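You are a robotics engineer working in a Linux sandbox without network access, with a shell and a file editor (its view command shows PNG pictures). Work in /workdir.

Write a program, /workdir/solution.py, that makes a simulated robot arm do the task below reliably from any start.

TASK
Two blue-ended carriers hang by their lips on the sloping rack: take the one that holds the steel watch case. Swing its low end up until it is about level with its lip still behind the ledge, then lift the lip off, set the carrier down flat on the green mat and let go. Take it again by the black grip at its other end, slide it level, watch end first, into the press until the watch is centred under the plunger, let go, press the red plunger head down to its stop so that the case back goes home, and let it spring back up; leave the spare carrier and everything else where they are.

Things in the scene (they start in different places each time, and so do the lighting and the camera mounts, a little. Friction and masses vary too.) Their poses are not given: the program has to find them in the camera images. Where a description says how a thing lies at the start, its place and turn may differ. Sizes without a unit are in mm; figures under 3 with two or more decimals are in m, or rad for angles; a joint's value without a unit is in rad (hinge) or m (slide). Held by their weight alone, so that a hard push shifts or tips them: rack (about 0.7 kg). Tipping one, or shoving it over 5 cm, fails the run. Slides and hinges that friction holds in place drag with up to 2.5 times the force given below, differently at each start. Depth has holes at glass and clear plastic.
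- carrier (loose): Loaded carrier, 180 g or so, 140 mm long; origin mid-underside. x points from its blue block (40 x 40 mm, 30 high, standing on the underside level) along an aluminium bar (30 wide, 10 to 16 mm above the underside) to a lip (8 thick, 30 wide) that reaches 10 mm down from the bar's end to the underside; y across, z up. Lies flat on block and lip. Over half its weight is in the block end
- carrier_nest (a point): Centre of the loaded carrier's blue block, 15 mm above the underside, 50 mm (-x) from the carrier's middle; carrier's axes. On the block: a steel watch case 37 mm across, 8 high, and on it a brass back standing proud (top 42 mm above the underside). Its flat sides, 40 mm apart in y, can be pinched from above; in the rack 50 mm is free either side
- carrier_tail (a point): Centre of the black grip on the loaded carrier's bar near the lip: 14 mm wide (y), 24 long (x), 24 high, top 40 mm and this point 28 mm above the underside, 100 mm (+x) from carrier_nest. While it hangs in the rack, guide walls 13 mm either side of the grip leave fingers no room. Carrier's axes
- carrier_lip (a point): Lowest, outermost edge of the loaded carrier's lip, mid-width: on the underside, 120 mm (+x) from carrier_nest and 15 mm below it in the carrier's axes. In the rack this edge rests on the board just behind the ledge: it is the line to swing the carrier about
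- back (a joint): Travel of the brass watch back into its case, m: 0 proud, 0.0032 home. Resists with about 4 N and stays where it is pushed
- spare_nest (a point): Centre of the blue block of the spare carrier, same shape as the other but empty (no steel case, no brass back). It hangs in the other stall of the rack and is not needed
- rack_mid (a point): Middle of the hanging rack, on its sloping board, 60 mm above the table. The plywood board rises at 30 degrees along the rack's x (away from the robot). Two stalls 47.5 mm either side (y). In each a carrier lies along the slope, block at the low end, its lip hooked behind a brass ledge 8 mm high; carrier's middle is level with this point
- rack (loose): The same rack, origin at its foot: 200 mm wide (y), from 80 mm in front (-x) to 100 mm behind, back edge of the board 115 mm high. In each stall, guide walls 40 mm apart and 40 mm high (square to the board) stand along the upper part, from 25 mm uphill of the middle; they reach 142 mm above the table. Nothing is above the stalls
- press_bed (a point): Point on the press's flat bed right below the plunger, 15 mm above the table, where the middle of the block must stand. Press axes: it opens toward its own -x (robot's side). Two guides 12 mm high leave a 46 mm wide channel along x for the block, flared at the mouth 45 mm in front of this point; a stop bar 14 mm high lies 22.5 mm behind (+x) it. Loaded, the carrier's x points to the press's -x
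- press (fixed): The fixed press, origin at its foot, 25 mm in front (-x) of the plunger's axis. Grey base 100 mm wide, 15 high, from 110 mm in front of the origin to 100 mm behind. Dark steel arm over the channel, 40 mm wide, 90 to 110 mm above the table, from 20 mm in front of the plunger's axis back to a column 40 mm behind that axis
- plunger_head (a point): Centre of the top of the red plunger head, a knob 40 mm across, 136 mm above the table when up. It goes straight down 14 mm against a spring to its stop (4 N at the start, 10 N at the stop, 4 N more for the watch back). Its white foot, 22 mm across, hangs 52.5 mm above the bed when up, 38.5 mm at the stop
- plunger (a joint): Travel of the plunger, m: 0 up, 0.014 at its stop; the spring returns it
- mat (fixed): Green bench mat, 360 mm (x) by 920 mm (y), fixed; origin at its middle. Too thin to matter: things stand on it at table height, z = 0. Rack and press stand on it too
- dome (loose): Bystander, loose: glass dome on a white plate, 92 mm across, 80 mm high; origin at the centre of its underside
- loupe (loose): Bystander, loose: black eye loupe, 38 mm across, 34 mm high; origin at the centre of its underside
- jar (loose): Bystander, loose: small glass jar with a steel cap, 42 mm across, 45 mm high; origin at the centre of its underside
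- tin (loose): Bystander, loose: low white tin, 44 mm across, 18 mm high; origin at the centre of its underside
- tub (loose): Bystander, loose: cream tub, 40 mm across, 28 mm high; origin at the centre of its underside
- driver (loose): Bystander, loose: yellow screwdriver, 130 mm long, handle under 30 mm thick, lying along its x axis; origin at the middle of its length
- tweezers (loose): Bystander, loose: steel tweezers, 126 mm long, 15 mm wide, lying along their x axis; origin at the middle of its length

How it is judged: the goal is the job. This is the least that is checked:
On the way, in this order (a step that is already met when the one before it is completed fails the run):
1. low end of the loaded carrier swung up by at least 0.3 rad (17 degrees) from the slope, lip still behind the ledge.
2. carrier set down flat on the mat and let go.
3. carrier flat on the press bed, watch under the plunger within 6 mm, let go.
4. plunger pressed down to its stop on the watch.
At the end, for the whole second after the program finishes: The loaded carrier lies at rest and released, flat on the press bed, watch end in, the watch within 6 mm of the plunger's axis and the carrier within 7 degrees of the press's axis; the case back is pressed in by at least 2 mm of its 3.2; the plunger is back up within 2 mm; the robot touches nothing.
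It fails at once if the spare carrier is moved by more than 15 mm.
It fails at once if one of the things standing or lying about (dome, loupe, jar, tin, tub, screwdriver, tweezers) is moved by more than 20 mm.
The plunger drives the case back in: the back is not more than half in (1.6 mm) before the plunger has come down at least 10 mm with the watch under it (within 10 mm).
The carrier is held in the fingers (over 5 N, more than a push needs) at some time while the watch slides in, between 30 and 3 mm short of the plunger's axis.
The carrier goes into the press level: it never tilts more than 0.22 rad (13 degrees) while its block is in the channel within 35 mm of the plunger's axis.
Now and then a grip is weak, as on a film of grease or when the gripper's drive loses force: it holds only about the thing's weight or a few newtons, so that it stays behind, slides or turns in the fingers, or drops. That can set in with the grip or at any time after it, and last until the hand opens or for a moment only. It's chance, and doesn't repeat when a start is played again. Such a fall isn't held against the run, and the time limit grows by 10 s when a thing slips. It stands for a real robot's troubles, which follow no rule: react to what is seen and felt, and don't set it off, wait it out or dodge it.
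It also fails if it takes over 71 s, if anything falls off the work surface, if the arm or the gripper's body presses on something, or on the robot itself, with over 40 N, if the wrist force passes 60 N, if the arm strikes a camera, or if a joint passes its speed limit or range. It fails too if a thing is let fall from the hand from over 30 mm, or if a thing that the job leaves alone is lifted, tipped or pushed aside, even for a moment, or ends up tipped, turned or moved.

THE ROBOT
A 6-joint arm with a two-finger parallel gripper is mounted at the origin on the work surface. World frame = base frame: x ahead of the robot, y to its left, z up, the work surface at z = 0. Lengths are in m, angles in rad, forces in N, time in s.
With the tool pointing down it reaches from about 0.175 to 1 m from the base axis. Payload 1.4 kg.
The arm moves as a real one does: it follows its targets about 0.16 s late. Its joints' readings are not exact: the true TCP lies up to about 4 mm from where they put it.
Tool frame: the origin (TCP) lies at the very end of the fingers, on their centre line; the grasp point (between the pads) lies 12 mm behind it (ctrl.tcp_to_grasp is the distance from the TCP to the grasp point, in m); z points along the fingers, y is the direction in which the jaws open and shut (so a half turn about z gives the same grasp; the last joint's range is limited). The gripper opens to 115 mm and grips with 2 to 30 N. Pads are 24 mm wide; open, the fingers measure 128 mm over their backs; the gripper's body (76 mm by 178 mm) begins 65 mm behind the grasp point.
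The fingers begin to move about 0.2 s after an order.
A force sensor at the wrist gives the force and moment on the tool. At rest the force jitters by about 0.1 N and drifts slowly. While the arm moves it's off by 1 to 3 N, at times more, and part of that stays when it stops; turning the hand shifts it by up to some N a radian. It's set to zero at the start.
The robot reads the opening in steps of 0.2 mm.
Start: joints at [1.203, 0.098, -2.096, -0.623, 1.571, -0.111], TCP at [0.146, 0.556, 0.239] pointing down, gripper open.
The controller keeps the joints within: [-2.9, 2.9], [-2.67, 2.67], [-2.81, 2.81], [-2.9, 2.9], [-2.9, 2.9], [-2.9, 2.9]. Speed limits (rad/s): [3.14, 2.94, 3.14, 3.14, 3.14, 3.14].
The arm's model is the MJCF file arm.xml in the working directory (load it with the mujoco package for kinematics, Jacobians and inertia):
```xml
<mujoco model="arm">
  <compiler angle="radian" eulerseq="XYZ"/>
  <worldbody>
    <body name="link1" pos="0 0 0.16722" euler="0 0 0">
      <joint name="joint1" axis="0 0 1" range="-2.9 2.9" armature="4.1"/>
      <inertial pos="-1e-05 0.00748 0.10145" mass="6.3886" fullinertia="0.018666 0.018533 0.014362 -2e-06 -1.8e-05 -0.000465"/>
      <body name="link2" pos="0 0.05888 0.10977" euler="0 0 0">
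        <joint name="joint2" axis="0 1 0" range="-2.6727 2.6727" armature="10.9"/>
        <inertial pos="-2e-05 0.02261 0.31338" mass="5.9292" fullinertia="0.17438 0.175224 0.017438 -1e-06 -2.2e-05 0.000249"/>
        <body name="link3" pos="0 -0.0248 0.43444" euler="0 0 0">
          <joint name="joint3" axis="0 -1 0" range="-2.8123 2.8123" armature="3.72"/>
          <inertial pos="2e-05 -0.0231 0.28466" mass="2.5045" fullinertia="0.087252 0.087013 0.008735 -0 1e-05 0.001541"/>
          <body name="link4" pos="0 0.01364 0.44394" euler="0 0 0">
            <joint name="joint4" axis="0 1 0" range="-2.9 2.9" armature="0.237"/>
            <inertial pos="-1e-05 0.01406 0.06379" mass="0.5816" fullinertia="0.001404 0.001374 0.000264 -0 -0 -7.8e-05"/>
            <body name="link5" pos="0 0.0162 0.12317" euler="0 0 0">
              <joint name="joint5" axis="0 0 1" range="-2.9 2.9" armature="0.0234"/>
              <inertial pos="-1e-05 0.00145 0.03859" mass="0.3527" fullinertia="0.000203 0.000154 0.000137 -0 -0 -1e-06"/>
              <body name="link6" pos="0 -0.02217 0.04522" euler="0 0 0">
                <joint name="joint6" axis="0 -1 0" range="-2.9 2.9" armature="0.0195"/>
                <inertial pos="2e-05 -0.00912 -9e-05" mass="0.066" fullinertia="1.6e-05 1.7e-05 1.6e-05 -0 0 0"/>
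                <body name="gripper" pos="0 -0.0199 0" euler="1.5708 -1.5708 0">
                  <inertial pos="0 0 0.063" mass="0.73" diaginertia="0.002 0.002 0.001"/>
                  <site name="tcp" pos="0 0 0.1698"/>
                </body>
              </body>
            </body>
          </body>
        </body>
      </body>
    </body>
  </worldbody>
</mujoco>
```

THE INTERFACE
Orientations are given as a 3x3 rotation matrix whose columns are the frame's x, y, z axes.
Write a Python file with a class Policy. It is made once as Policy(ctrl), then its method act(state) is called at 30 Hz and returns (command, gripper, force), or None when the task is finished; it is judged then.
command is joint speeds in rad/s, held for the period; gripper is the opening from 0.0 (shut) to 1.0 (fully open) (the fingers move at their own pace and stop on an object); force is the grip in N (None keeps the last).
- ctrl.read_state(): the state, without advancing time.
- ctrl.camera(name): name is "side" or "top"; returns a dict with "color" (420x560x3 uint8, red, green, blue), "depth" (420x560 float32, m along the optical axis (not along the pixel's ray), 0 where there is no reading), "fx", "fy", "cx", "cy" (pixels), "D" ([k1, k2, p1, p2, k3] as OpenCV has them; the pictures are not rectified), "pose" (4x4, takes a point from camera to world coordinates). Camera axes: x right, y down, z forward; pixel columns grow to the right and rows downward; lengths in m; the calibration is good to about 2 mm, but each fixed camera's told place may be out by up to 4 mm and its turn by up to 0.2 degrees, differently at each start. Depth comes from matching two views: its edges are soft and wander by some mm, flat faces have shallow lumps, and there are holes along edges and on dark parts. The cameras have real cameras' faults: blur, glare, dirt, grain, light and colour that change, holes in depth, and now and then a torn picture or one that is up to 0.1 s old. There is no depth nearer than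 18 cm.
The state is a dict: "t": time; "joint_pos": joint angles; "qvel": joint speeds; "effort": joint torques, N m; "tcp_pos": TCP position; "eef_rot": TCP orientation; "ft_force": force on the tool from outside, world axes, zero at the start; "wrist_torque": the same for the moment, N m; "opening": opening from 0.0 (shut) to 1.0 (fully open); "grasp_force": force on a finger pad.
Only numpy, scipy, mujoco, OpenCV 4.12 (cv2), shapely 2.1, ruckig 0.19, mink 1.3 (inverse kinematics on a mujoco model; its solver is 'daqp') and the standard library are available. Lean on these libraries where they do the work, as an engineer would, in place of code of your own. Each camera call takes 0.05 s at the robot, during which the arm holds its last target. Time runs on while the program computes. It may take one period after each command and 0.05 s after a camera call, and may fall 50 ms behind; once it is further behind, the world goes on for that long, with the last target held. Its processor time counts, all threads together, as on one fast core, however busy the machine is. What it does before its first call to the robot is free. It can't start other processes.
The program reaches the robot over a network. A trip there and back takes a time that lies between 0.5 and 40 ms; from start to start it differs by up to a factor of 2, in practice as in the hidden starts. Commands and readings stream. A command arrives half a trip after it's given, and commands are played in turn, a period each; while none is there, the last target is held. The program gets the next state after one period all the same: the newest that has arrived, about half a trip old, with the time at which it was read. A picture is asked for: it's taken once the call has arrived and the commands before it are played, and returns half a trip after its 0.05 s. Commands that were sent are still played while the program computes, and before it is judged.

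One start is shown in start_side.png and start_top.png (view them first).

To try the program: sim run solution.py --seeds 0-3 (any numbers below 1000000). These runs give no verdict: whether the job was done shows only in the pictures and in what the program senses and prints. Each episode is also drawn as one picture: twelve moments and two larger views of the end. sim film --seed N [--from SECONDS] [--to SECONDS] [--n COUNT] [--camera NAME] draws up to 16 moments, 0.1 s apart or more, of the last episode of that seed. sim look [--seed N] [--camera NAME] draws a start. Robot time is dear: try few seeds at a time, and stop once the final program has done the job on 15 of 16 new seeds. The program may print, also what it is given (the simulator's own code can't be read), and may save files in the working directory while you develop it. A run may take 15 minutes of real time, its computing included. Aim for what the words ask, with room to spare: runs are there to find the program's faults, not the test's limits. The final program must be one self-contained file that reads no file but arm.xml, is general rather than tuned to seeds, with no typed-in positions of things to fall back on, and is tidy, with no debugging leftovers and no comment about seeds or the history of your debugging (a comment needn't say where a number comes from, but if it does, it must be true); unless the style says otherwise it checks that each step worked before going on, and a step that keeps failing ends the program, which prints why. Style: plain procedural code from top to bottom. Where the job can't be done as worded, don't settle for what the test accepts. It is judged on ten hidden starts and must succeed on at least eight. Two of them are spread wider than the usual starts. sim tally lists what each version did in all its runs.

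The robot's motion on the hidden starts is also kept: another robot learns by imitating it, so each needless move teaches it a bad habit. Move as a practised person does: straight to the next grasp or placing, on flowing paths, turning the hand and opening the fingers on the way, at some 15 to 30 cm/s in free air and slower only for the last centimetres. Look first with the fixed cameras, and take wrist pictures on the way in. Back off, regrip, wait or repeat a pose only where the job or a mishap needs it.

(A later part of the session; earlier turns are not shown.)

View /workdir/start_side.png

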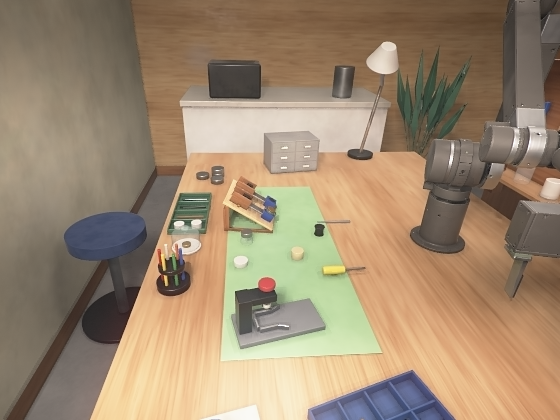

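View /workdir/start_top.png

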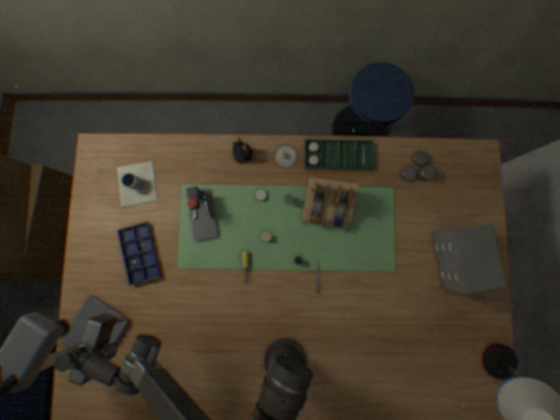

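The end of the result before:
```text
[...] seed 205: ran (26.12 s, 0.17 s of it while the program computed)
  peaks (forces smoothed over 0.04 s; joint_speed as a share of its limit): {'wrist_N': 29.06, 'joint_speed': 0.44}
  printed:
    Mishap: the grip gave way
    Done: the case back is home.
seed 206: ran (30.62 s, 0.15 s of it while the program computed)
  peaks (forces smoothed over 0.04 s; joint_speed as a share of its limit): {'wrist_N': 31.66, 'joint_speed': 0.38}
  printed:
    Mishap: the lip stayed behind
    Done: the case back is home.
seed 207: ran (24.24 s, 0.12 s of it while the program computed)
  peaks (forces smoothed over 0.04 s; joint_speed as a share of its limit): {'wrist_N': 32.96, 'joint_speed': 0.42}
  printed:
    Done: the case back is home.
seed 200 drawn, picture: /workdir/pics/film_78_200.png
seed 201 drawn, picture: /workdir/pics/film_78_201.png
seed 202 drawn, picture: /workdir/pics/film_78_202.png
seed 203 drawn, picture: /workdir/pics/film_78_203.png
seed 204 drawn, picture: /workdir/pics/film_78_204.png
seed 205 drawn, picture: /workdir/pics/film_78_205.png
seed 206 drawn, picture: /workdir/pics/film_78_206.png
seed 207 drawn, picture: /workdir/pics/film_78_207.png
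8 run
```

```bash
cd /workdir; sim run solution.py --seeds 208-215 | grep -v "printed\|drawn"; cat > sheet.py <<'E'
import cv2,glob,sys,numpy as np,os
rows=[]
for s in range(int(sys.argv[1]),int(sys.argv[1])+8):
    im=cv2.imread(max(glob.glob(f'pics/film_*_{s}.png'),key=os.path.getmtime))
    a=cv2.resize(im[85:200,95:205],(440,460),interpolation=cv2.INTER_CUBIC); b=cv2.resize(im[675+170:675+400,600+190:600+410],(440,460),interpolation=cv2.INTER_CUBIC)
    cv2.putText(a,str(s),(5,25),0,.8,(0,255,255),2); rows.append(np.hstack([a,b]))
cv2.imwrite(sys.argv[2],np.vstack([np.hstack(rows[i:i+2]) for i in range(0,8,2)]))
E
python sheet.py 200 pics/a.png; python sheet.py 208 pics/b.png
```

View /workdir/pics/a.png

View /workdir/pics/b.png

```text
seed 208: ran (24.48 s, 0.23 s of it while the program computed)
  peaks (forces smoothed over 0.04 s; joint_speed as a share of its limit): {'wrist_N': 30.01, 'joint_speed': 0.36}
    Done: the case back is home.
seed 209: ran (27.38 s, 0.13 s of it while the program computed)
  peaks (forces smoothed over 0.04 s; joint_speed as a share of its limit): {'wrist_N': 32.69, 'joint_speed': 0.5}
    Done: the case back is home.
seed 210: ran (23.82 s, 0.22 s of it while the program computed)
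  peaks (forces smoothed over 0.04 s; joint_speed as a share of its limit): {'wrist_N': 32.66, 'joint_speed': 0.42}
    Done: the case back is home.
seed 211: ran (24.53 s, 0.17 s of it while the program computed)
  peaks (forces smoothed over 0.04 s; joint_speed as a share of its limit): {'wrist_N': 33.59, 'joint_speed': 0.41}
    Done: the case back is home.
seed 212: ran (24.63 s, 0.21 s of it while the program computed)
  peaks (forces smoothed over 0.04 s; joint_speed as a share of its limit): {'wrist_N': 32.44, 'joint_speed': 0.38}
    Done: the case back is home.
seed 213: ran (25.41 s, 0.17 s of it while the program computed)
  peaks (forces smoothed over 0.04 s; joint_speed as a share of its limit): {'wrist_N': 29.66, 'joint_speed': 0.39}
    Done: the case back is home.
seed 214: ran (22.97 s, 0.16 s of it while the program computed)
  peaks (forces smoothed over 0.04 s; joint_speed as a share of its limit): {'wrist_N': 34.54, 'joint_speed': 0.44}
    Done: the case back is home.
seed 215: ran (26.81 s, 0.3 s of it while the program computed)
  peaks (forces smoothed over 0.04 s; joint_speed as a share of its limit): {'wrist_N': 36.31, 'joint_speed': 0.38}
    Mishap: the grip gave way
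    Done: the case back is home.
8 run
```

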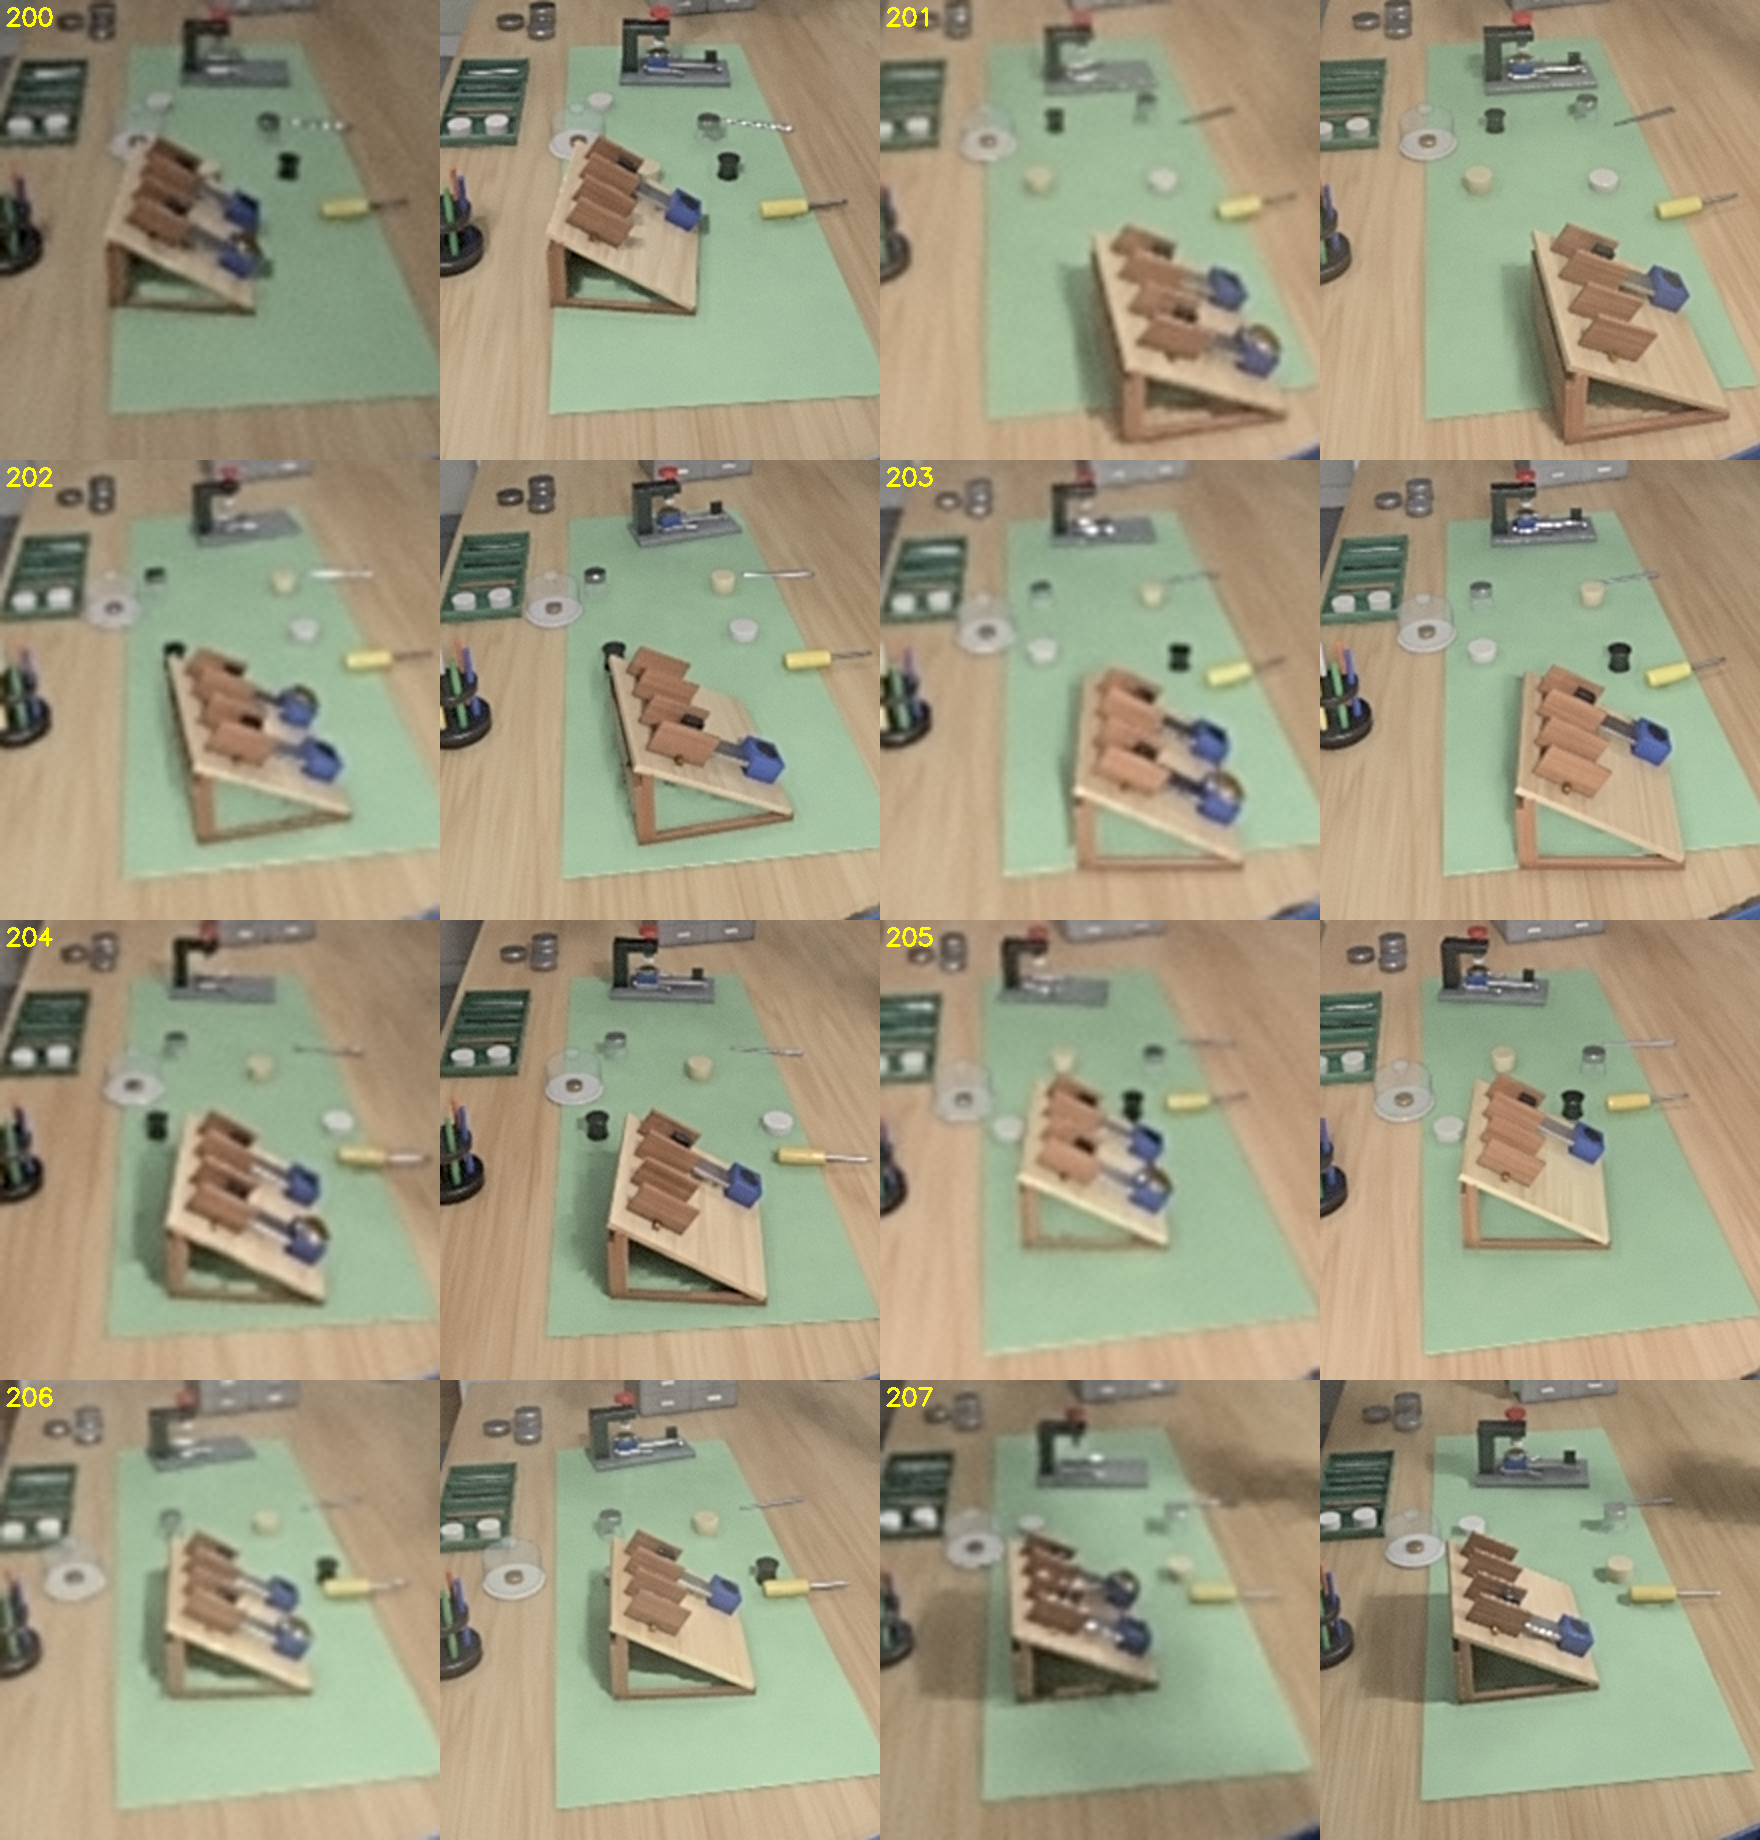

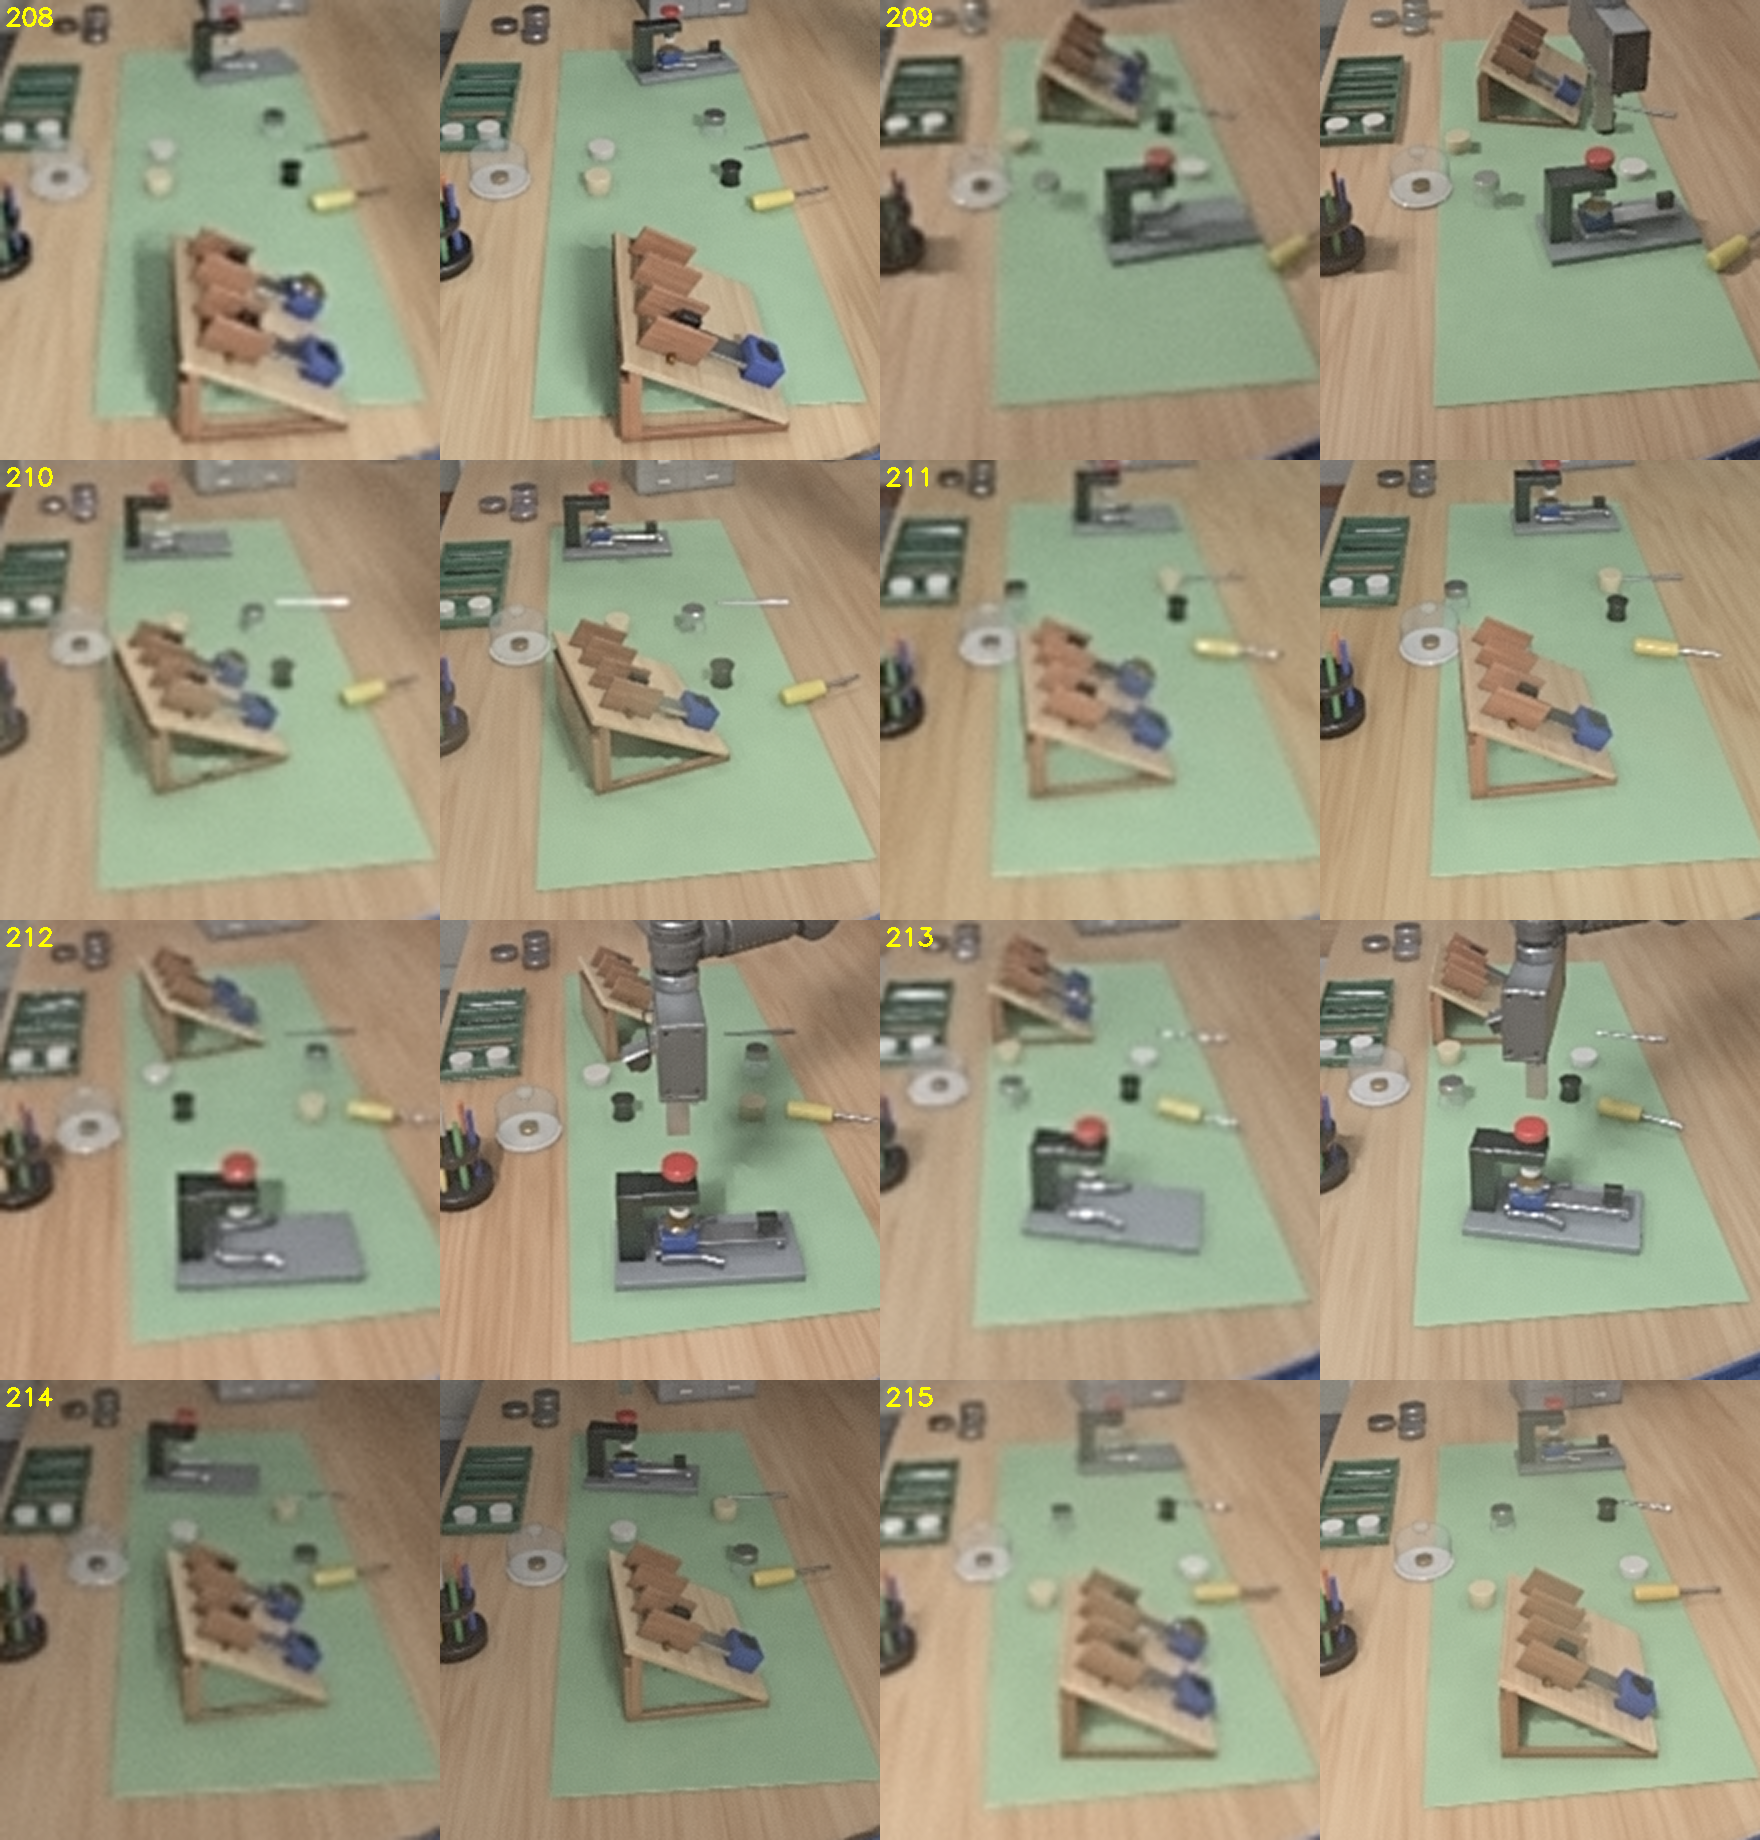

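```bash
cd /workdir; f=$(sim film --seed 206 --from 4.2 --to 7.2 --n 8 | awk '{print $2}'); python -c "
import cv2,numpy as np
im=cv2.imread('$f'); h=im.shape[0]//2; w=im.shape[1]//4
t=[cv2.resize(im[r*h+int(h*.35):r*h+int(h*.8),c*w+int(w*.33):c*w+int(w*.67)],(450,450),interpolation=cv2.INTER_CUBIC) for r in (0,1) for c in range(4)]
cv2.imwrite('pics/a.png',np.vstack([np.hstack(t[:4]),np.hstack(t[4:])]))"; sim tally | tail -25; grep -niE "seed|debug|open\(" solution.py; wc -l solution.py
```

View /workdir/pics/a.png

```text
version 1, grab.py: 32 runs, on seeds 0-7,100-123; peak wrist force 0 N, highest fall 0 mm, largest shift of a thing to be left alone 0 mm
version 2, try.py: 2 runs, on seeds 1-2; peak wrist force 62 N, highest fall 0 mm, largest shift of a thing to be left alone 211 mm
version 3, try.py: 4 runs, on seeds 1-2,4,7; peak wrist force 32 N, highest fall 0 mm, largest shift of a thing to be left alone 0 mm
version 4, try.py: 4 runs, on seeds 1-2,4,7; peak wrist force 31 N, highest fall 0 mm, largest shift of a thing to be left alone 2 mm
version 5, try.py: 6 runs, on seeds 0-4,7; peak wrist force 48 N, highest fall 13 mm, largest shift of a thing to be left alone 3 mm
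version 6, try.py: 6 runs, on seeds 0,3-7; peak wrist force 61 N, highest fall 9 mm, largest shift of a thing to be left alone 29 mm
version 7, try.py: 8 runs, on seeds 100-105,117-118; peak wrist force 35 N, highest fall 8 mm, largest shift of a thing to be left alone 1 mm
version 8, try.py: 4 runs, on seeds 1-2,100,103; peak wrist force 35 N, highest fall 0 mm, largest shift of a thing to be left alone 2 mm
version 9, try.py: 4 runs, on seeds 2,5-6,100; peak wrist force 35 N, highest fall 10 mm, largest shift of a thing to be left alone 2 mm
version 10, solution.py as it stands: 16 runs, on seeds 200-215; peak wrist force 36 N, highest fall 1 mm, largest shift of a thing to be left alone 2 mm
978 solution.py
```

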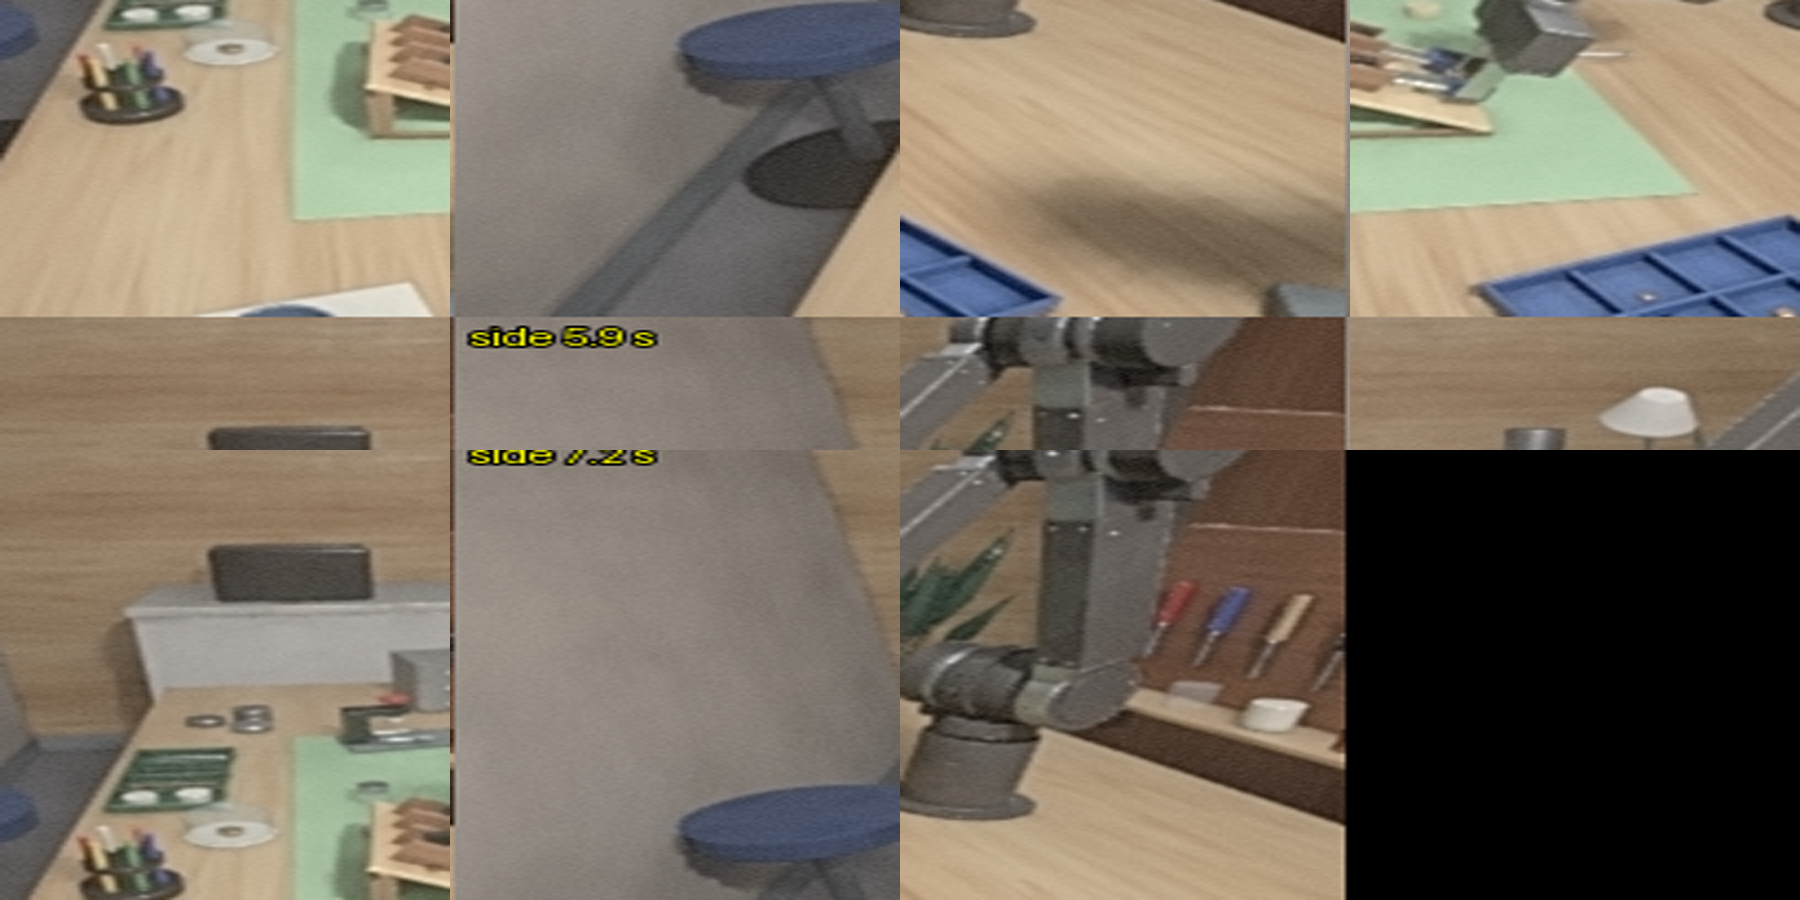

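```bash
cd /workdir; cp $(ls -t pics/part_*_206.png | head -1) pics/b.png; python - <<'E'
import cv2,numpy as np
rows=[]
for s in (0,3,4,5,6,7):
    im=cv2.imread(f'pics/film_30_{s}.png')
    a=cv2.resize(im[85:200,95:205],(440,460),interpolation=cv2.INTER_CUBIC); b=cv2.resize(im[675+170:675+400,600+190:600+410],(440,460),interpolation=cv2.INTER_CUBIC)
    cv2.putText(a,str(s),(5,25),0,.8,(0,255,255),2); rows.append(np.hstack([a,b]))
cv2.imwrite('pics/a.png',np.vstack([np.hstack(rows[i:i+2]) for i in range(0,6,2)]))
E
```

View /workdir/pics/a.png

View /workdir/pics/b.png

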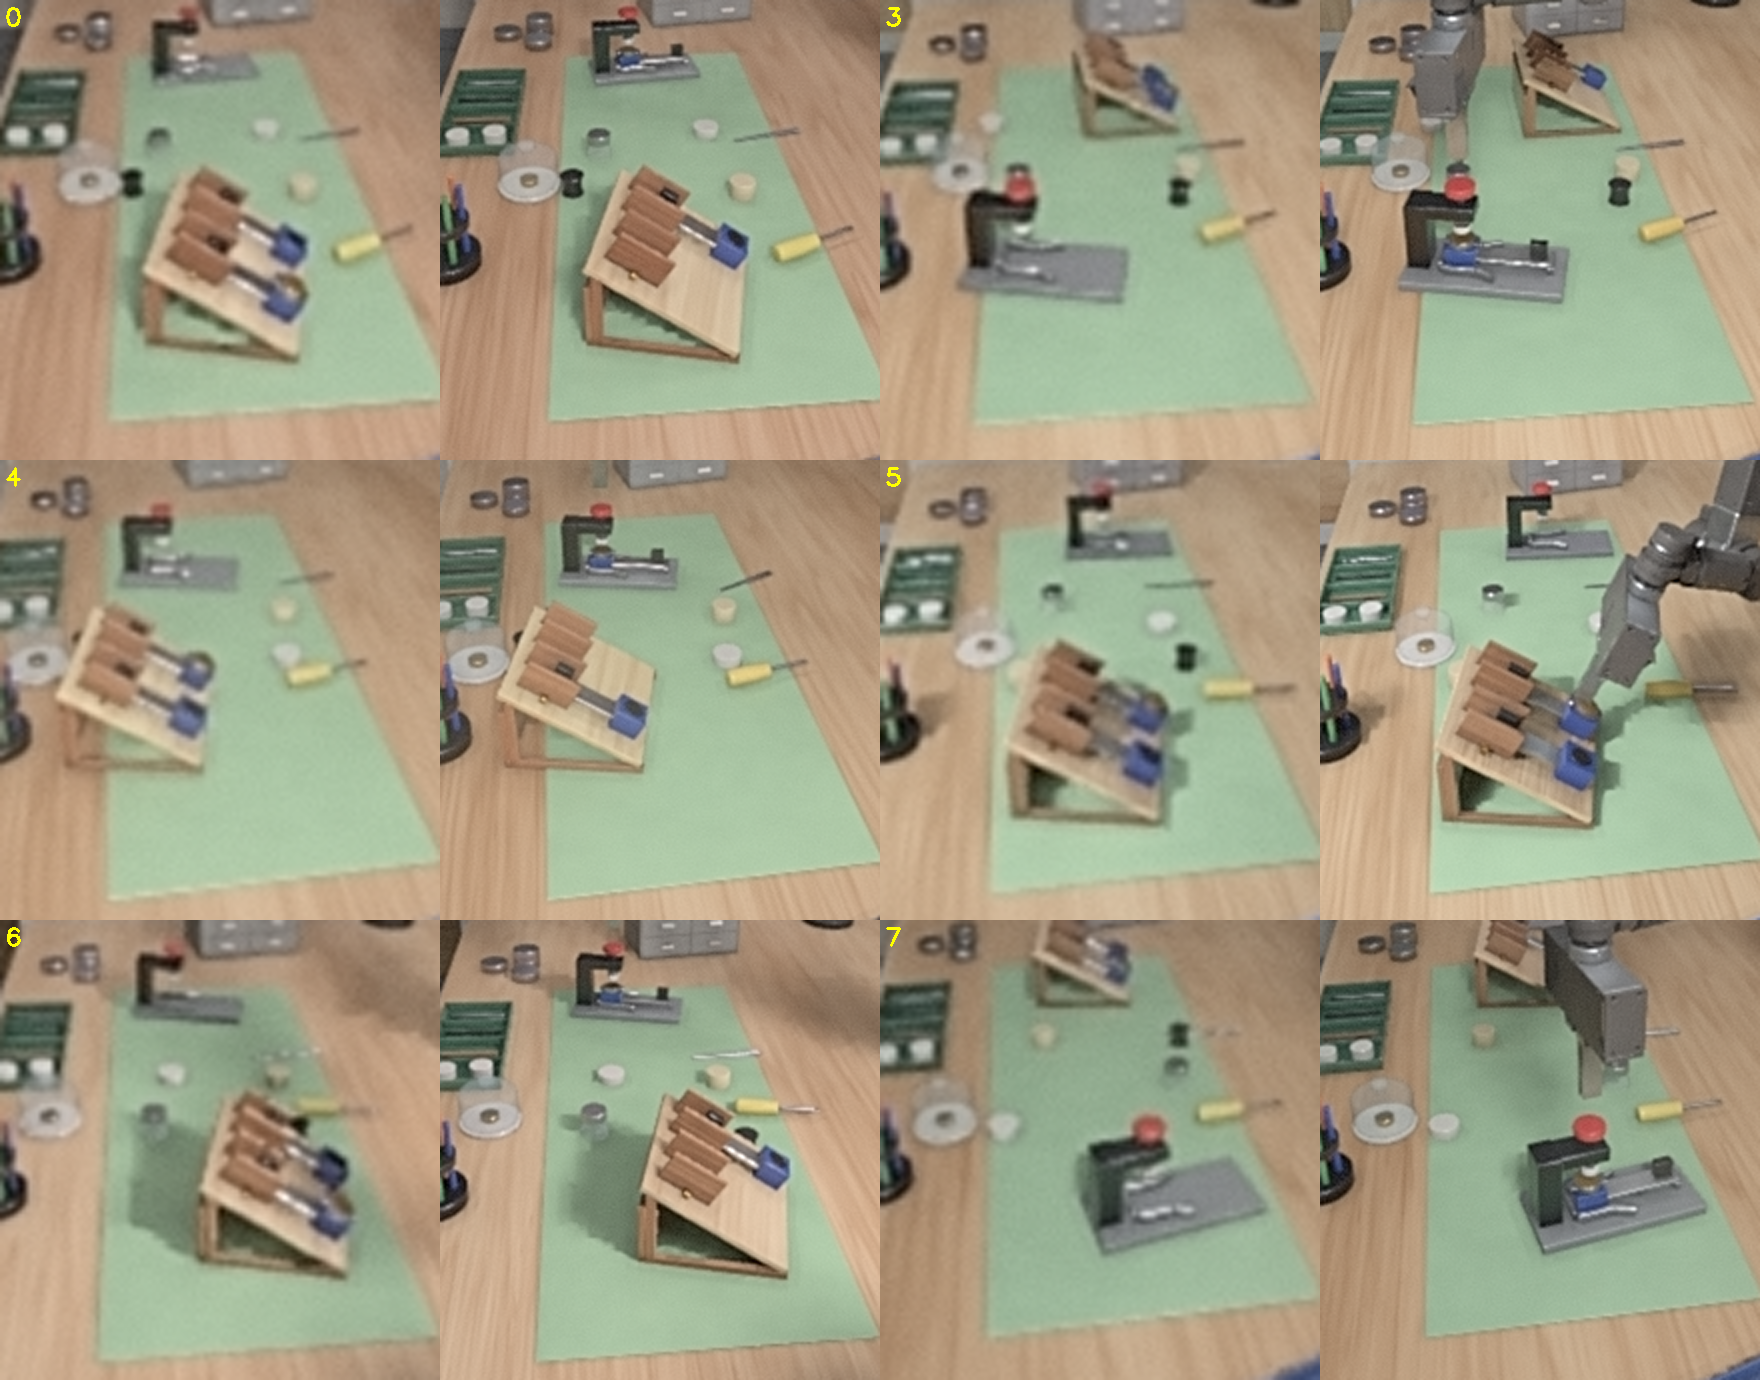

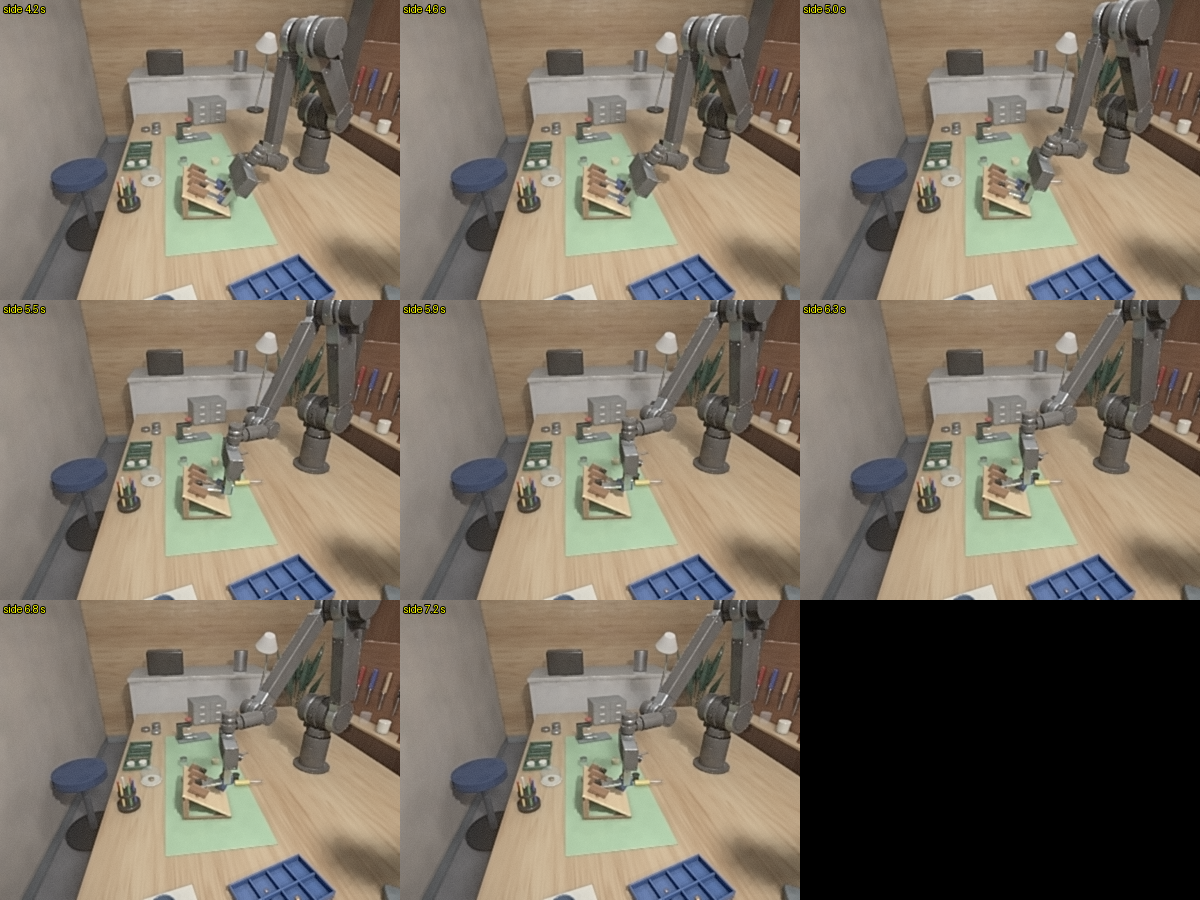

